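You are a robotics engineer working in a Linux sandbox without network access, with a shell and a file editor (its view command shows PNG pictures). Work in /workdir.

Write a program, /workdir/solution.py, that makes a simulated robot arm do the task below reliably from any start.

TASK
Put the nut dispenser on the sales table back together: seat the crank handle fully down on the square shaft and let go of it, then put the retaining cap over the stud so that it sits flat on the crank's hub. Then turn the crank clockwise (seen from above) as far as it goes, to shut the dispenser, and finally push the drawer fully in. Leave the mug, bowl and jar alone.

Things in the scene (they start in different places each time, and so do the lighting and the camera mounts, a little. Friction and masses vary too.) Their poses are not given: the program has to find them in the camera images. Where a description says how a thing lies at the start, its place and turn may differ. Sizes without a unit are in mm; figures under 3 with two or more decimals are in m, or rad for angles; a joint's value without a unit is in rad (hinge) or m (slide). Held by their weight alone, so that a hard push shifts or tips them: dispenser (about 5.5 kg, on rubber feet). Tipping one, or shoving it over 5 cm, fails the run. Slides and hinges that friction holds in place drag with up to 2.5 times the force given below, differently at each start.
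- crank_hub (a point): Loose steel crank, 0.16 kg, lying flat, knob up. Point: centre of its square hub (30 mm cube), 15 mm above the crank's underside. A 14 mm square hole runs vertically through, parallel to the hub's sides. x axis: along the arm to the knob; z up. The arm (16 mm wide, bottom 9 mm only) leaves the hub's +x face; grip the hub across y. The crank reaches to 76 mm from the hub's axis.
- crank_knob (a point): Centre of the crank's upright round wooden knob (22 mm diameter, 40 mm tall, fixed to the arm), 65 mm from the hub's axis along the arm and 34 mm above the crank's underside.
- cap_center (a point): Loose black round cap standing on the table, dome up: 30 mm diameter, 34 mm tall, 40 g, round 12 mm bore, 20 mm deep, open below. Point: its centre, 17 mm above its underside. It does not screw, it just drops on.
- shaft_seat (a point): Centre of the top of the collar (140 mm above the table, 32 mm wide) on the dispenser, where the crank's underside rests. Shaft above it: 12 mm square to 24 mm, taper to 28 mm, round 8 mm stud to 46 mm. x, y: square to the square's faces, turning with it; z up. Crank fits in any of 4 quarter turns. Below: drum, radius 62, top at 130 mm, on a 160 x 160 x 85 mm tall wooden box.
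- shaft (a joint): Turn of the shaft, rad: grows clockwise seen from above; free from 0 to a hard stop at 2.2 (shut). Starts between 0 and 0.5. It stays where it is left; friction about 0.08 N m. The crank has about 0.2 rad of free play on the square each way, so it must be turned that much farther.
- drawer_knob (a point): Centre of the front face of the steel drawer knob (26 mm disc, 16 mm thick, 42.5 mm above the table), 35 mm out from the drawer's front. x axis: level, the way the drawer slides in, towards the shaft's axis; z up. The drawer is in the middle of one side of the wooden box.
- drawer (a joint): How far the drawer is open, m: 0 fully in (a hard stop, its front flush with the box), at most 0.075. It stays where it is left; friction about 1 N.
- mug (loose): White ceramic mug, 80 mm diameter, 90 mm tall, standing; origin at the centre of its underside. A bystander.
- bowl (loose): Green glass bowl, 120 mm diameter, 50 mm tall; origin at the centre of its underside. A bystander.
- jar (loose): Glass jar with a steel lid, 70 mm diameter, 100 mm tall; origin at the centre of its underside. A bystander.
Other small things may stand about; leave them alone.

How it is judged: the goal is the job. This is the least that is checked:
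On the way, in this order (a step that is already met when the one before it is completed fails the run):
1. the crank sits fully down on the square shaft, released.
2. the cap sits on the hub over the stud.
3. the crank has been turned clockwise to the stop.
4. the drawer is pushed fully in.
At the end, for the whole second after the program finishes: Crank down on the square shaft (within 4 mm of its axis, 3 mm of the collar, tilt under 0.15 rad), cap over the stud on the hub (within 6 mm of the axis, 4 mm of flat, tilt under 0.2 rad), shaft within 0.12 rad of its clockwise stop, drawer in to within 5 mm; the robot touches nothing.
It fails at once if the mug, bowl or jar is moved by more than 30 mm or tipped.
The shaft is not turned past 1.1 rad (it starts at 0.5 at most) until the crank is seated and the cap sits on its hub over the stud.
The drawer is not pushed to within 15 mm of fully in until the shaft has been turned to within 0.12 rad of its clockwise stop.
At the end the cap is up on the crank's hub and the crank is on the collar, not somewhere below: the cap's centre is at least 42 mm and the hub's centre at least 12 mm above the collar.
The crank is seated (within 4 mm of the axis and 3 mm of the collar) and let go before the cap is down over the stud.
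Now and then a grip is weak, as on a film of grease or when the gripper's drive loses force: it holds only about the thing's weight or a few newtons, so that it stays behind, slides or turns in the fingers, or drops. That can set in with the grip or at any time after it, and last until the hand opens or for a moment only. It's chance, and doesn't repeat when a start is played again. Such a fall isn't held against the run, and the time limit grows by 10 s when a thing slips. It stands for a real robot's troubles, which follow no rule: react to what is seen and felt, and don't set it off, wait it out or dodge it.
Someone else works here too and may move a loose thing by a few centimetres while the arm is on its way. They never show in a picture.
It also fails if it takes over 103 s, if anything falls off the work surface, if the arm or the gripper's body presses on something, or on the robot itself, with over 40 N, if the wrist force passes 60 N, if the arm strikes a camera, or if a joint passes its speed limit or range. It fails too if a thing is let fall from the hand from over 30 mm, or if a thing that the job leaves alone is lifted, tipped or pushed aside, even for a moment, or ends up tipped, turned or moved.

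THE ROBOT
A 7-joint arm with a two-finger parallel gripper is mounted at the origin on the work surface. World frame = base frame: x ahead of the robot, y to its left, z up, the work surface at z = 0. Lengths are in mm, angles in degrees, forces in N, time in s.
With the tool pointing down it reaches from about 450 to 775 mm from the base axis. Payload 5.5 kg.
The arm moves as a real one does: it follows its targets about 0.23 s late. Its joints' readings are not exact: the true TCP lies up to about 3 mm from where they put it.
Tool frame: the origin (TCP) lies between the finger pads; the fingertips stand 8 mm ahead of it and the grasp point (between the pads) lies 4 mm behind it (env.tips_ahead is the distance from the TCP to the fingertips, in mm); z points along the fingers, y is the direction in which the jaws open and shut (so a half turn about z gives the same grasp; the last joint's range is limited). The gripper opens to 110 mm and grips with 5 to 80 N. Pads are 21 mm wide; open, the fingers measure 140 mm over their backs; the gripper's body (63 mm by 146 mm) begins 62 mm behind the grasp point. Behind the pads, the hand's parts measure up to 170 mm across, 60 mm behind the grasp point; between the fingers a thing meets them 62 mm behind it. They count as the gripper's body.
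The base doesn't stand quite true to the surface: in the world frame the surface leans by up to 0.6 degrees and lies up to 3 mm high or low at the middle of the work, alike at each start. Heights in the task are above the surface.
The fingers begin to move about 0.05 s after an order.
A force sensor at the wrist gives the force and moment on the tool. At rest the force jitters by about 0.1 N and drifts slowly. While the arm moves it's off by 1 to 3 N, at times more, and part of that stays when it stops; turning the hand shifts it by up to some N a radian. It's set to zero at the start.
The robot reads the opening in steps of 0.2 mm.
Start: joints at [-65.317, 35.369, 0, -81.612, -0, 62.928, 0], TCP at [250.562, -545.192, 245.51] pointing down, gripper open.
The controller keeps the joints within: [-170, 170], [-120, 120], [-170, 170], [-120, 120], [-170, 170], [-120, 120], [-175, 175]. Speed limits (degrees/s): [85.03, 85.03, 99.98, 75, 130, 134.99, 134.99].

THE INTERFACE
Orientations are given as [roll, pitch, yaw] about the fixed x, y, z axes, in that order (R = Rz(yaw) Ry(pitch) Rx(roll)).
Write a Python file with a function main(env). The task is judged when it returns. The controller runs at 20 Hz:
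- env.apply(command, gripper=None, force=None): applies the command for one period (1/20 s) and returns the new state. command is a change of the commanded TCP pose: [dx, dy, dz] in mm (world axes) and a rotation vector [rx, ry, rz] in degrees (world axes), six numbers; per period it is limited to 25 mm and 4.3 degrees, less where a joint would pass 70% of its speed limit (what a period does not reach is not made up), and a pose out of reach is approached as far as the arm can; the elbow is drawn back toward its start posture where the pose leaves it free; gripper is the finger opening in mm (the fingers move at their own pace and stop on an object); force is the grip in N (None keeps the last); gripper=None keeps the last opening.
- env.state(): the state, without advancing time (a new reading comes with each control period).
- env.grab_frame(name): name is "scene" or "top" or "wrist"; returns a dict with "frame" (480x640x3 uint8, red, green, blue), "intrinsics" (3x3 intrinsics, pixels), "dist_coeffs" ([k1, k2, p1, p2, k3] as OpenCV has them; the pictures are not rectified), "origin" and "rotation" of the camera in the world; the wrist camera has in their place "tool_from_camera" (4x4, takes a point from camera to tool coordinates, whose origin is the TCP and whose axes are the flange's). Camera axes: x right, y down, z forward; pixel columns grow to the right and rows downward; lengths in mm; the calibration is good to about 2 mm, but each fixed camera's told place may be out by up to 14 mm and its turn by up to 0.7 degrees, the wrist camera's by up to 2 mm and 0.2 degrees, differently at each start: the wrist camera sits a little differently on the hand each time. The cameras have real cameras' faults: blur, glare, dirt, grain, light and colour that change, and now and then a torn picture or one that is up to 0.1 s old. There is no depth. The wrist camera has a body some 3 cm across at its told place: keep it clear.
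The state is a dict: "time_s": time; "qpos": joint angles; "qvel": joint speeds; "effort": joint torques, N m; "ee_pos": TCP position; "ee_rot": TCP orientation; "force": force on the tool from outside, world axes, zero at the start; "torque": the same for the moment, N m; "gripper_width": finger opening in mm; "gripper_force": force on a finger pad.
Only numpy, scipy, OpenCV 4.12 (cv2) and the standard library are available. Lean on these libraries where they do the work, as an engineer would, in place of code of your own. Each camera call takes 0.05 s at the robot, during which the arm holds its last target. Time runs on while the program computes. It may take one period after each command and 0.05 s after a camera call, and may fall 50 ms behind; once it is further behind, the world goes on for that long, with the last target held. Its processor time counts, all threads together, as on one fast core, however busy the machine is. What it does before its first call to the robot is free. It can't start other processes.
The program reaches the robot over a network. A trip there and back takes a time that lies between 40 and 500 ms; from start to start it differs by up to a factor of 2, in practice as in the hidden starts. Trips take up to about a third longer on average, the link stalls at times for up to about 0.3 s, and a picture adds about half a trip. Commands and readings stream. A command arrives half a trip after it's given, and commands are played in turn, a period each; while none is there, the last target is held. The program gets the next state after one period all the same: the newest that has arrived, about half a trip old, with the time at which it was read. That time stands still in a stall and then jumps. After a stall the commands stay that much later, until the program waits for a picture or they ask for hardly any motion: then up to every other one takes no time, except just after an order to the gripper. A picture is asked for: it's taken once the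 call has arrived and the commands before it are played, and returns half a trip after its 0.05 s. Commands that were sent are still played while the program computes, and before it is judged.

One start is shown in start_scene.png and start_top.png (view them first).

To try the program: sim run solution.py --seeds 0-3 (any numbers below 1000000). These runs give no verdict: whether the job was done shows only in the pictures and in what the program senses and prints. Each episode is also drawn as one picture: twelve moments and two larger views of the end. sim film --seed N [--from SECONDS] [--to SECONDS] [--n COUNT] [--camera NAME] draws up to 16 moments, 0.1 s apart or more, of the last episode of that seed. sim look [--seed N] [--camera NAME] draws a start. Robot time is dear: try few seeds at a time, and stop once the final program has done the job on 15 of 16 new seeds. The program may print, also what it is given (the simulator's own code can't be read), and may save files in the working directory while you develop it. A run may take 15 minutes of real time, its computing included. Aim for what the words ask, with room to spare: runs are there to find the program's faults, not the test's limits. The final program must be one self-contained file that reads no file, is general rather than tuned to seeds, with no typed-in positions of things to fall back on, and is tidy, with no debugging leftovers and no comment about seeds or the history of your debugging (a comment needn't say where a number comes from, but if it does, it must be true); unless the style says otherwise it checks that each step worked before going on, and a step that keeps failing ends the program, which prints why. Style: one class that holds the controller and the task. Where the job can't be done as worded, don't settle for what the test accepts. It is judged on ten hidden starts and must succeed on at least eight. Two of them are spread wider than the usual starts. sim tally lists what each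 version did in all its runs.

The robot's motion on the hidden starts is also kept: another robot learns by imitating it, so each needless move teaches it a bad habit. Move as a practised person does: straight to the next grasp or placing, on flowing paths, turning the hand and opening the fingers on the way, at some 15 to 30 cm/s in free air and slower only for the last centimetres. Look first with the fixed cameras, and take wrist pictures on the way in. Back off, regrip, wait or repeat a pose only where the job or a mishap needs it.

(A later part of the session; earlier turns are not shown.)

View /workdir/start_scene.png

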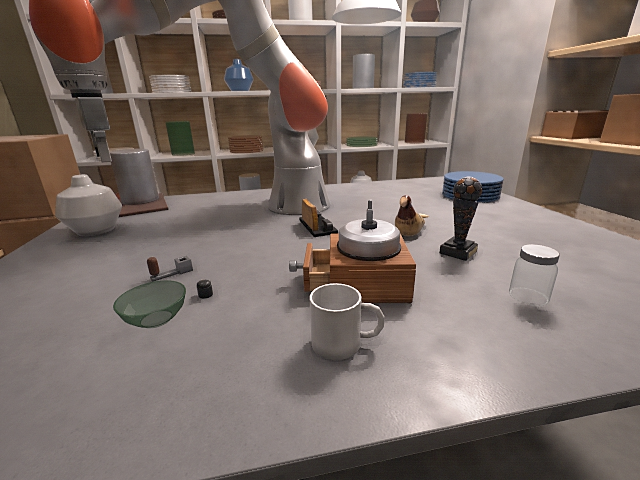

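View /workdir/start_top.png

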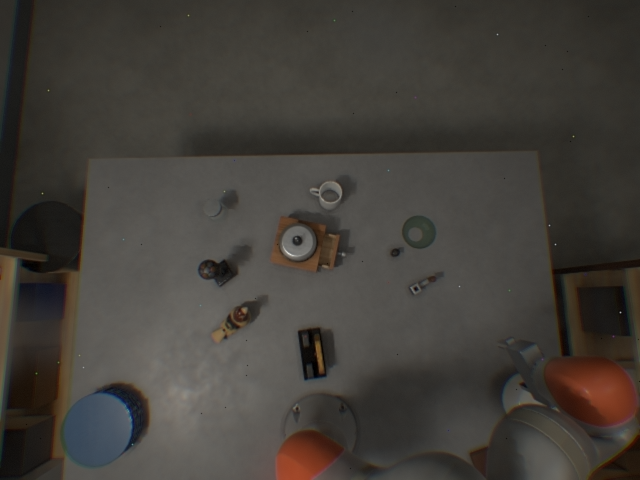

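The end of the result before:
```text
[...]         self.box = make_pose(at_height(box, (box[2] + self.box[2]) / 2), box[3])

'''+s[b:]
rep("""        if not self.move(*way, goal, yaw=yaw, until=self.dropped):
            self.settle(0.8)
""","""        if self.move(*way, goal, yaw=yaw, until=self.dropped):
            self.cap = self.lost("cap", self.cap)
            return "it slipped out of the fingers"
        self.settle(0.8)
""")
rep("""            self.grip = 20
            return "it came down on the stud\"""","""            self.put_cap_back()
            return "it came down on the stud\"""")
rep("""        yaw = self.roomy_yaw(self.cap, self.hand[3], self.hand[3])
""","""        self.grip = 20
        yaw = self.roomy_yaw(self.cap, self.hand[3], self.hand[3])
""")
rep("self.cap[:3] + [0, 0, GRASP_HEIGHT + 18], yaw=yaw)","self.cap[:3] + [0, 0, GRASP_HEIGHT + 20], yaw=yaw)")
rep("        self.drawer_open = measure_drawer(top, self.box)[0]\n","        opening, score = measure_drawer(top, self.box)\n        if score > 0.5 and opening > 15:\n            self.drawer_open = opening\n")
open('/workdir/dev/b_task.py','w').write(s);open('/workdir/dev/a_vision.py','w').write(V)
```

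```bash
cd /workdir && sim tally | tail -60; tail -40 data/last.txt; cat dev/lib.py
```

```text
version 1, dev/probe0.py: 2 runs, on seeds 0-1; peak wrist force 0 N, highest fall 0 mm, largest shift of a thing to be left alone 0 mm
version 2, dev/p1.py: 1 runs, on seeds 0; peak wrist force 60 N, highest fall 0 mm, largest shift of a thing to be left alone 0 mm
version 3, dev/p1.py: 1 runs, on seeds 0; peak wrist force 27 N, highest fall 0 mm, largest shift of a thing to be left alone 0 mm
version 4, dev/probe0.py: 24 runs, on seeds 8-9,11-12,18,20,22,31,39,58,60,64-66,68,72,75-76,79,81,83,89,95,97; peak wrist force 0 N, highest fall 0 mm, largest shift of a thing to be left alone 0 mm
version 5, dev/run.py: 1 runs, on seeds 0; peak wrist force 24 N, highest fall 8 mm, largest shift of a thing to be left alone 0 mm
version 6, dev/run.py: 3 runs, on seeds 1-3; peak wrist force 24 N, highest fall 0 mm, largest shift of a thing to be left alone 0 mm
version 7, dev/run.py: 4 runs, on seeds 0-3; peak wrist force 62 N, highest fall 10 mm, largest shift of a thing to be left alone 0 mm
version 8, dev/run.py: 6 runs, on seeds 0,4-8; peak wrist force 25 N, highest fall 0 mm, largest shift of a thing to be left alone 0 mm
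version 9, dev/run.py: 10 runs, on seeds 6,11,59,66,75-76,79,90; peak wrist force 63 N, highest fall 2 mm, largest shift of a thing to be left alone 29 mm
version 10, dev/run.py: 8 runs, on seeds 75,79,100-105; peak wrist force 26 N, highest fall 0 mm, largest shift of a thing to be left alone 0 mm
The program as it stands hasn't run.
    DBG drawer 42.0 40.0 1.0
    DBG drawer left 1.3
     33.6 s  done
seed 104: ran (36.52 s, 0.67 s of it while the program computed)
  peaks (forces smoothed over 0.04 s; joint_speed as a share of its limit): {'wrist_N': 22.19, 'joint_speed': 0.55}
  printed:
    LOG 672749
    DBG held [-6.9000e-01 -8.0000e-02 -2.0360e+01  1.8001e+02  1.2000e-01] box [638.3 150.4  -1.4  77.8   0. ] lean [-0.66 -0.02  0.  ] turn 14.24377556339661 [0.57 0.68 0.41]
    DBG crank height 0.2637342413034389 [-5.2 -2.7 17.5] gave [-0.09 -0.19]
    DBG released [-0.08 -0.26  0.24] -0.2 0.55
    DBG cap held [ 4.500e-01  4.000e-02 -2.029e+01 -1.800e+02  0.000e+00] box [-1.33 -4.23 -0.77  0.27  0.  ] [0.44 0.75]
    DBG cap height 0.642507922149747 [-3.2  0.6 14.7] gave [0.05 0.  ]
    DBG cap released [-0.22 -0.19 -1.34] 0.66
    DBG turned 135.0 expected 122.8 False
    DBG drawer 55.0 59.0 1.19
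    DBG drawer left -0.7
     35.1 s  done
seed 105: ran (37.69 s, 0.76 s of it while the program computed)
  peaks (forces smoothed over 0.04 s; joint_speed as a share of its limit): {'wrist_N': 25.02, 'joint_speed': 0.56}; upsets: ['crank was moved 29 mm at 2.3 s']
  printed:
    LOG 970507
    DBG held [-8.8000e-01  1.7500e+00 -1.9820e+01  1.8018e+02 -1.3000e-01] box [607.7 225.   -3.   90.3   0. ] lean [-1.45 -0.12  0.  ] turn 10.034664485874089 [0.64 0.82 0.64]
    DBG crank height 1.080400762311399 [-3.8 -3.7 21.5] gave [ 0.84 -0.52]
    DBG released [ 0.61 -0.5   0.65] -0.4 0.57
    DBG cap held [   0.45    2.43  -20.55 -180.      0.  ] box [ 4.41 -2.17  1.17 -0.51  0.  ] [0.49 0.83]
    DBG cap height -0.3700825580491198 [-2.  -3.5 12.2] gave [ 0.07 -0.12]
    DBG cap released [-0.19 -0.44 -0.49] 0.66
    DBG turned 139.5 expected 127.4 False
    DBG drawer 45.0 47.0 1.12
    DBG drawer left 1.3
     36.3 s  done
seed 75 drawn, picture: /workdir/pics/film_60_75.png
seed 79 drawn, picture: /workdir/pics/film_60_79.png
seed 100 drawn, picture: /workdir/pics/film_60_100.png
seed 101 drawn, picture: /workdir/pics/film_60_101.png
seed 102 drawn, picture: /workdir/pics/film_60_102.png
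seed 103 drawn, picture: /workdir/pics/film_60_103.png
seed 104 drawn, picture: /workdir/pics/film_60_104.png
seed 105 drawn, picture: /workdir/pics/film_60_105.png
8 run
import sys,pickle,glob; sys.path.insert(0,'/workdir/dev')
exec(open('/workdir/dev/a_vision.py').read()+open('/workdir/dev/b_task.py').read())
np.set_printoptions(precision=2,suppress=True,linewidth=200)
def load(n):
    if '_' not in str(n): n=sorted(glob.glob(f'/workdir/data/s{n}_*.pkl'),key=lambda x:int(x[:-4].split('_')[-1]))[-1]
    elif '/' not in n: n=f'/workdir/data/s{n}.pkl'
    out=[];f=open(n,'rb')
    while True:
        try: out.append(pickle.load(f))
        except Exception: return out
def meas(n):
    for r in load(n):
        if r[0]=='shot': sh=r
        if r[0]=='meas':
            v=make_view(sh[2],r[2],r[3]);v.clear=np.unpackbits(r[4]).reshape(480,640);v.field=edge_field(v.image,1.0);v.state=sh[4]
            yield r[1],v,r[5],r[6],r[7]
def overlay(name,v,args,res,size=380):
    pose=res[0]
    if 'crank' in name: E=crank_edges(v,pose)
    elif 'cap' in name: E=cap_edges(v,pose)
    elif 'rim' in name: E=edges_along(ring(args[1],args[2],64),6)
    elif 'box' in name: E=BOX_TOP
    elif 'collar' in name: E=collar_edges(v,pose)
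    elif 'shaft' in name: E=shaft_edges(v,pose)
    elif 'drawer' in name: pose=args[0]-res[0]*make_pose(heading(args[0][3]));E=drawer_edges(v,pose)
    uv=project(v,placed(E[:,:3],pose));ok=sample(v.clear,uv)>0
    u=uv[(uv[:,0]>0)&(uv[:,0]<640)&(uv[:,1]>0)&(uv[:,1]<480)]
    if not len(u): u=np.array([[0,0],[640,480.]])
    c=(u.max(0)+u.min(0))/2;h=(u.max(0)-u.min(0)).max()/2*1.15+12;k=size/2/h
    M=np.array([[k,0,size/2-k*c[0]],[0,k,size/2-k*c[1]]]);im=cv2.warpAffine(v.frame[...,::-1].copy(),M,(size,size),flags=cv2.INTER_CUBIC)
    for p,o in zip(uv,ok): cv2.circle(im,tuple(((p*k+M[:,2])*8).round().astype(int)),10,(0,255,0) if o else (0,0,255),-1,cv2.LINE_AA,3)
    cv2.putText(im,f'{name[8:]} {res[1]:.2f} t{v.state["time_s"]:.1f}',(4,16),0,.55,(0,255,255),2);return im
def sheet(ims,n,path='/workdir/pics/z.png'):
    ims=ims+[np.zeros_like(ims[0])]*(-len(ims)%n);cv2.imwrite(path,np.vstack([np.hstack(ims[i:i+n]) for i in range(0,len(ims),n)]))
def trace(n,a,b):
    for r in load(n):
        if r[0]=='step' and a<=r[4]['time_s']<=b: s=r[4];print(f"{s['time_s']:.2f}",r[1][[0,1,2,5]],s['ee_pos'],'F',s['force'].round(1),'w',round(s['gripper_width'],1),round(s['gripper_force'],1),r[2],r[3])
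```

```bash
cd /workdir && grep -o "upsets.*" data/all.txt | sed 's/[0-9.]\+/N/g' | sort | uniq -c; grep -n -i -E "slip|weak|fell|fall" data/all.txt | head -20; grep -c "^seed .*: " data/all.txt; grep -A14 "^seed 6:" data/all.txt | cut -c1-220
```

```bash
cd /workdir && sim --help; sim run --help
```

```text
     18 upsets: ['crank was moved N mm at N s']
64
seed 6: ran (55.47 s, 1.42 s of it while the program computed)
  peaks (forces smoothed over 0.04 s; joint_speed as a share of its limit): {'wrist_N': 22.24, 'joint_speed': 0.55}
  printed:
    LOG 00469d
     12.1 s  trying to seat the crank: it turned in the fingers
     23.2 s  trying to seat the crank: it turned in the fingers
    DBG held [ 5.1000e-01  1.1900e+00 -2.2020e+01  1.8013e+02 -6.0000e-02] box [ 5.577e+02  1.279e+02 -2.000e-01  8.560e+01  0.000e+00] lean [-1.36  1.6   0.  ] turn 27.0 [0.58 0.73 0.53]
    DBG crank height -0.8517133768698102 [-5.1 -2.4 19.5] gave [ 0.01 -0.08]
    DBG released [-0.   -0.67 -0.55] 0.3 0.45
    DBG cap held [   0.62    1.42  -23.51 -180.      0.  ] box [-0.4   1.14  0.14 -0.    0.  ] [0.57 0.72]
    DBG cap height None [-1.3 -1.9  0.1] gave [ 0.   -0.23]
    DBG cap released [ 0.55 -1.03 -0.67] 0.67
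    DBG turned 122.8 expected 110.7 False
    DBG drawer 58.0 57.0 0.61
    DBG drawer left 1.5
--
seed 6: ran (33.31 s, 0.56 s of it while the program computed)
  peaks (forces smoothed over 0.04 s; joint_speed as a share of its limit): {'wrist_N': 19.95, 'joint_speed': 0.54}
  printed:
    LOG 00469d
    DBG held [ 5.4000e-01  1.2100e+00 -2.2300e+01  1.8013e+02 -8.0000e-02] box [557.8 128.2  -0.7  85.6   0. ] lean [-0.92  0.08  0.  ] turn 28.64788975654116 [0.59 0.7  0.52]
    DBG crank height 3.9874650453431855 [-2.4  0.7 11.6] gave [ 0.06 -0.01]
    DBG released [ 0.34 -0.37  0.16] 0.6 0.46
    DBG cap held [  -0.38    1.45  -20.55 -180.      0.  ] box [-0.43  0.56  0.65  0.06  0.  ] [0.57 0.68]
    DBG cap height -1.4850146042896881 [-2.3 -0.5 12.9] gave [0.05 0.01]
    DBG cap released [ 0.57  0.14 -0.79] 0.63
    DBG turned 122.5 expected 109.3 False
    DBG drawer 57.0 56.0 0.96
    DBG drawer left 1.2
     31.8 s  done
seed 79: stopped at 19.44 s: the program stopped with an error, or used up its computing time (19.44 s, 0.47 s of it while the program computed)
```

```text
usage: sim [-h] {run,look,film,tally} ...

positional arguments:
  {run,look,film,tally}

options:
  -h, --help            show this help message and exit
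usage: sim run [-h] [--seeds SEEDS] [--film] program

positional arguments:
  program

options:
  -h, --help     show this help message and exit
  --seeds SEEDS
  --film
```

```bash
cd /workdir && cat > dev/t_grip.py <<'E'
from lib import *
for f in sorted(glob.glob('/workdir/data/s*_*.pkl')):
    S=[r for r in load(f) if r[0]=='step']
    out=[];run=0
    for r in S:
        s=r[4]
        if r[2]==0 and 20<s['gripper_width']<36 and s['gripper_force']<0.5*r[3]: run+=1; last=s
        else:
            if run>9: out.append((round(last['time_s'],1),run,round(last['gripper_force'],1)))
            run=0
    w=[r[4]['gripper_width'] for r in S if r[2]==0 and r[4]['gripper_force']>5]
    print(f.split('/')[-1],len(S),out, np.round([min(w),max(w)],1) if w else '')
E
cd dev && OMP_NUM_THREADS=1 python3 t_grip.py; python3 -c "
from lib import *
trace('6_0',5,13)" | awk 'NR%3==0'
```

```text
s0_0.pkl 620 [] [ 0.4 30.5]
s0_1.pkl 677 [] [29.8 30. ]
s0_2.pkl 640 [] [ 0.4 30. ]
s100_0.pkl 567 [] [ 0.4 30. ]
s101_0.pkl 640 [] [ 0.4 30. ]
s102_0.pkl 599 [] [ 0.4 30. ]
s103_0.pkl 602 [] [ 0.4 30.2]
s104_0.pkl 629 [] [ 0.4 30. ]
s105_0.pkl 652 [] [ 0.4 30.2]
s11_0.pkl 686 [] [ 0.4 30. ]
s1_0.pkl 404 [] [29.8 30. ]
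s1_1.pkl 662 [] [ 0.4 30. ]
s2_0.pkl 406 [] [29.1 30. ]
s2_1.pkl 706 [] [ 0.4 30. ]
s3_0.pkl 400 [] [29.8 30.2]
s3_1.pkl 679 [] [ 0.4 30. ]
s4_0.pkl 856 [] [ 0.4 30. ]
s59_0.pkl 631 [] [ 0.4 30. ]
s5_0.pkl 704 [] [ 0.4 30. ]
s66_0.pkl 636 [] [ 0.4 30. ]
s6_0.pkl 962 [] [ 0.4 30. ]
s6_1.pkl 568 [] [ 0.4 30. ]
s75_0.pkl 81 [] 
s75_1.pkl 80 [] 
s75_2.pkl 754 [] [ 0.4 30. ]
s76_0.pkl 623 [] [ 0.4 30. ]
s79_0.pkl 329 [] [29.8 30. ]
s79_1.pkl 326 [] [29.8 30. ]
s79_2.pkl 642 [] [ 0.4 30. ]
s7_0.pkl 579 [] [ 0.4 30. ]
s8_0.pkl 663 [] [ 0.4 30. ]
s90_0.pkl 626 [] [ 0.4 30. ]
5.13 [ 0.58  2.78 13.5  -0.  ] [ 414.92 -337.94   48.62] F [ 0.5 -0.4 -4.4] w 29.8 30.0 0 30
5.28 [ 2.28 10.84  8.18 -0.01] [ 415.43 -338.25   83.1 ] F [-0.5  0.4 -3. ] w 29.8 30.0 0 30
5.43 [ 2.82 13.39  1.85 -0.02] [ 416.62 -333.89  121.52] F [-0.  -1.9 -1.5] w 29.8 30.0 0 30
5.58 [ 2.83 13.41  1.73 -0.02] [ 420.94 -314.68  153.46] F [-0.4 -2.5  1.2] w 29.8 30.0 0 30
5.73 [ 2.83 13.41  1.73 -0.02] [ 427.96 -282.21  171.19] F [-1.  -0.3 -0.2] w 29.8 30.0 0 30
5.86 [ 2.83 13.41  1.73 -0.02] [ 434.68 -250.73  179.17] F [-1.6 -0.1 -1.6] w 29.8 30.0 0 30
6.03 [ 2.83 13.41  1.73 -0.02] [ 444.43 -204.71  186.74] F [-0.7 -0.4 -1.6] w 29.8 30.0 0 30
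6.18 [ 2.83 13.41  1.73 -0.02] [ 452.87 -164.73  192.19] F [-1.5 -0.1 -1.2] w 29.8 30.0 0 30
6.33 [ 2.83 13.41  1.73 -0.02] [ 461.32 -124.67  197.42] F [-1.2  0.5 -1.9] w 29.8 30.0 0 30
6.48 [ 2.83 13.41  1.73 -0.02] [469.76 -84.59 202.61] F [-0.9  0.8 -2.6] w 29.8 30.0 0 30
6.63 [ 2.83 13.41  1.73 -0.02] [478.21 -44.48 207.75] F [-1.5 -1.3 -2.2] w 29.8 18.9 0 30
6.77 [ 1.92  9.11  1.17 -0.01] [485.72  -8.83 212.32] F [ 0.2  0.3 -2.4] w 29.8 30.0 0 30
6.93 [ 0.47  2.21  0.28 -0.  ] [495.1   35.55 218.09] F [-0.5  0.9 -0.3] w 29.8 30.0 0 30
7.06 [0. 0. 0. 0.] [500.91  64.6  221.81] F [-0.7  2.2 -0.4] w 29.8 30.0 0 30
7.23 [0. 0. 0. 0.] [505.    87.69 224.73] F [-0.6  1.3 -1.9] w 29.8 30.0 0 30
7.38 [0. 0. 0. 0.] [506.05  94.16 225.58] F [-0.5  0.4 -1.5] w 29.8 30.0 0 30
7.53 [0. 0. 0. 0.] [506.35  96.09 225.82] F [-0.6 -0.1 -1.9] w 29.8 30.0 0 30
7.67 [0. 0. 0. 0.] [506.43  96.67 225.89] F [-0.5 -0.1 -1.7] w 29.8 30.0 0 30
8.34 [0.   0.   6.58 0.  ] [506.48  96.96 225.94] F [-0.7 -0.1 -1.8] w 29.8 30.0 0 30
8.50 [ -2.66 -13.18   2.49   0.02] [506.39  96.9  228.27] F [-0.8  0.2 -3.1] w 29.8 30.0 0 30
8.65 [ -2.73 -13.49  -0.84   0.02] [505.78  93.23 240.06] F [ 0.1  2.7 -0.7] w 29.8 30.0 0 30
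8.78 [ -2.73 -13.49  -0.93   0.02] [502.45  74.42 249.99] F [0.3 2.  0.2] w 29.8 30.0 0 30
8.93 [ -2.73 -13.49  -0.93   0.02] [496.27  41.45 253.56] F [-1.5  0.8 -1.9] w 29.8 30.0 0 30
9.09 [ -2.73 -13.49  -0.93   0.02] [488.48   1.67 252.7 ] F [-0.1  0.9 -1.5] w 29.8 30.0 0 30
9.24 [ -2.73 -13.49  -0.93   0.02] [480.77 -37.02 250.54] F [-0.4 -1.6 -2.3] w 29.8 30.0 0 30
9.38 [ -2.73 -13.49  -0.93   0.02] [473.3  -74.64 248.13] F [ 0.5 -0.3 -2.8] w 29.8 30.0 0 30
9.54 [ -2.73 -13.49  -0.93   0.02] [ 464.71 -117.04  245.19] F [-1.3  0.1 -1.5] w 29.8 30.0 0 30
9.68 [ -2.73 -13.49  -0.93   0.02] [ 457.51 -152.84  242.77] F [-0.8  0.3 -1.9] w 29.8 30.0 0 30
9.81 [ -2.71 -13.43  -1.53   0.02] [ 450.27 -188.71  240.32] F [-0.1 -0.4 -0.9] w 29.8 30.0 0 30
9.99 [-2.02 -9.97 -9.23  0.01] [ 440.34 -238.08  236.96] F [-1.4  0.  -2.6] w 29.8 30.0 0 30
10.14 [ -0.32  -1.58 -13.68   0.  ] [ 432.32 -278.11  232.09] F [ 0.3 -0.5  0.9] w 29.8 30.0 0 30
10.30 [  0.     0.   -13.79   0.  ] [ 425.02 -313.56  213.81] F [-0.7 -2.6 -0.2] w 29.8 30.0 0 30
10.45 [  0.     0.   -13.79   0.  ] [ 421.17 -331.03  181.72] F [-0.8 -0.6 -1.4] w 29.8 30.0 0 30
10.48 [ 0.    0.   -9.29  0.  ] [ 420.76 -333.05  173.48] F [-1.   0.4 -1.5] w 29.8 30.0 0 30
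10.74 [ 0.    0.   -2.38  0.  ] [ 419.11 -338.54  111.58] F [-1.  -0.5 -3. ] w 29.8 30.0 0 30
10.89 [ 0.    0.   -2.96  0.  ] [ 418.96 -339.13   84.15] F [-0.7 -0.4 -1.2] w 29.8 30.0 0 6
11.03 [-1.02  0.32 -2.76  0.  ] [ 418.64 -339.05   61.89] F [-1.7  0.3 -2.1] w 30.0 6.0 0 6
11.19 [-0.34  0.11 -1.29  0.  ] [ 418.5  -338.98   47.7 ] F [-0.2 -0.4 -2.2] w 30.0 6.0 0 6
11.32 [0. 0. 0. 0.] [ 418.22 -338.91   39.34] F [-0.7 -0.1 -1.8] w 30.0 6.0 0 6
11.49 [0. 0. 0. 0.] [ 416.46 -338.35   29.3 ] F [-0.9 -0.  -0.4] w 30.0 6.0 0 6
11.64 [0. 0. 0. 0.] [ 415.38 -338.     24.74] F [-0.8  1.5 11.5] w 30.0 6.0 0 6
11.78 [0. 0. 0. 0.] [ 415.35 -338.02   23.51] F [ 0.5  1.2 11.2] w 30.0 6.0 46 6
11.93 [0. 0. 0. 0.] [ 415.28 -337.98   23.04] F [ 0.9  1.  11. ] w 30.0 6.0 46 6
12.09 [0. 0. 0. 0.] [ 414.97 -337.84   22.64] F [-0.9 -0.1  0.1] w 42.1 0.0 46 6
12.22 [0.   0.   6.82 0.  ] [ 414.9  -337.8    22.55] F [-0.7 -0.1  0.2] w 45.7 0.0 48 30
12.38 [ 0.    0.   13.92  0.  ] [ 414.89 -337.83   22.56] F [-0.8 -0.2 -0. ] w 46.8 0.0 48 30
12.53 [ 0.   0.  11.8  0. ] [ 414.88 -337.77   25.17] F [-0.8  0.  -1. ] w 47.9 0.0 48 30
```

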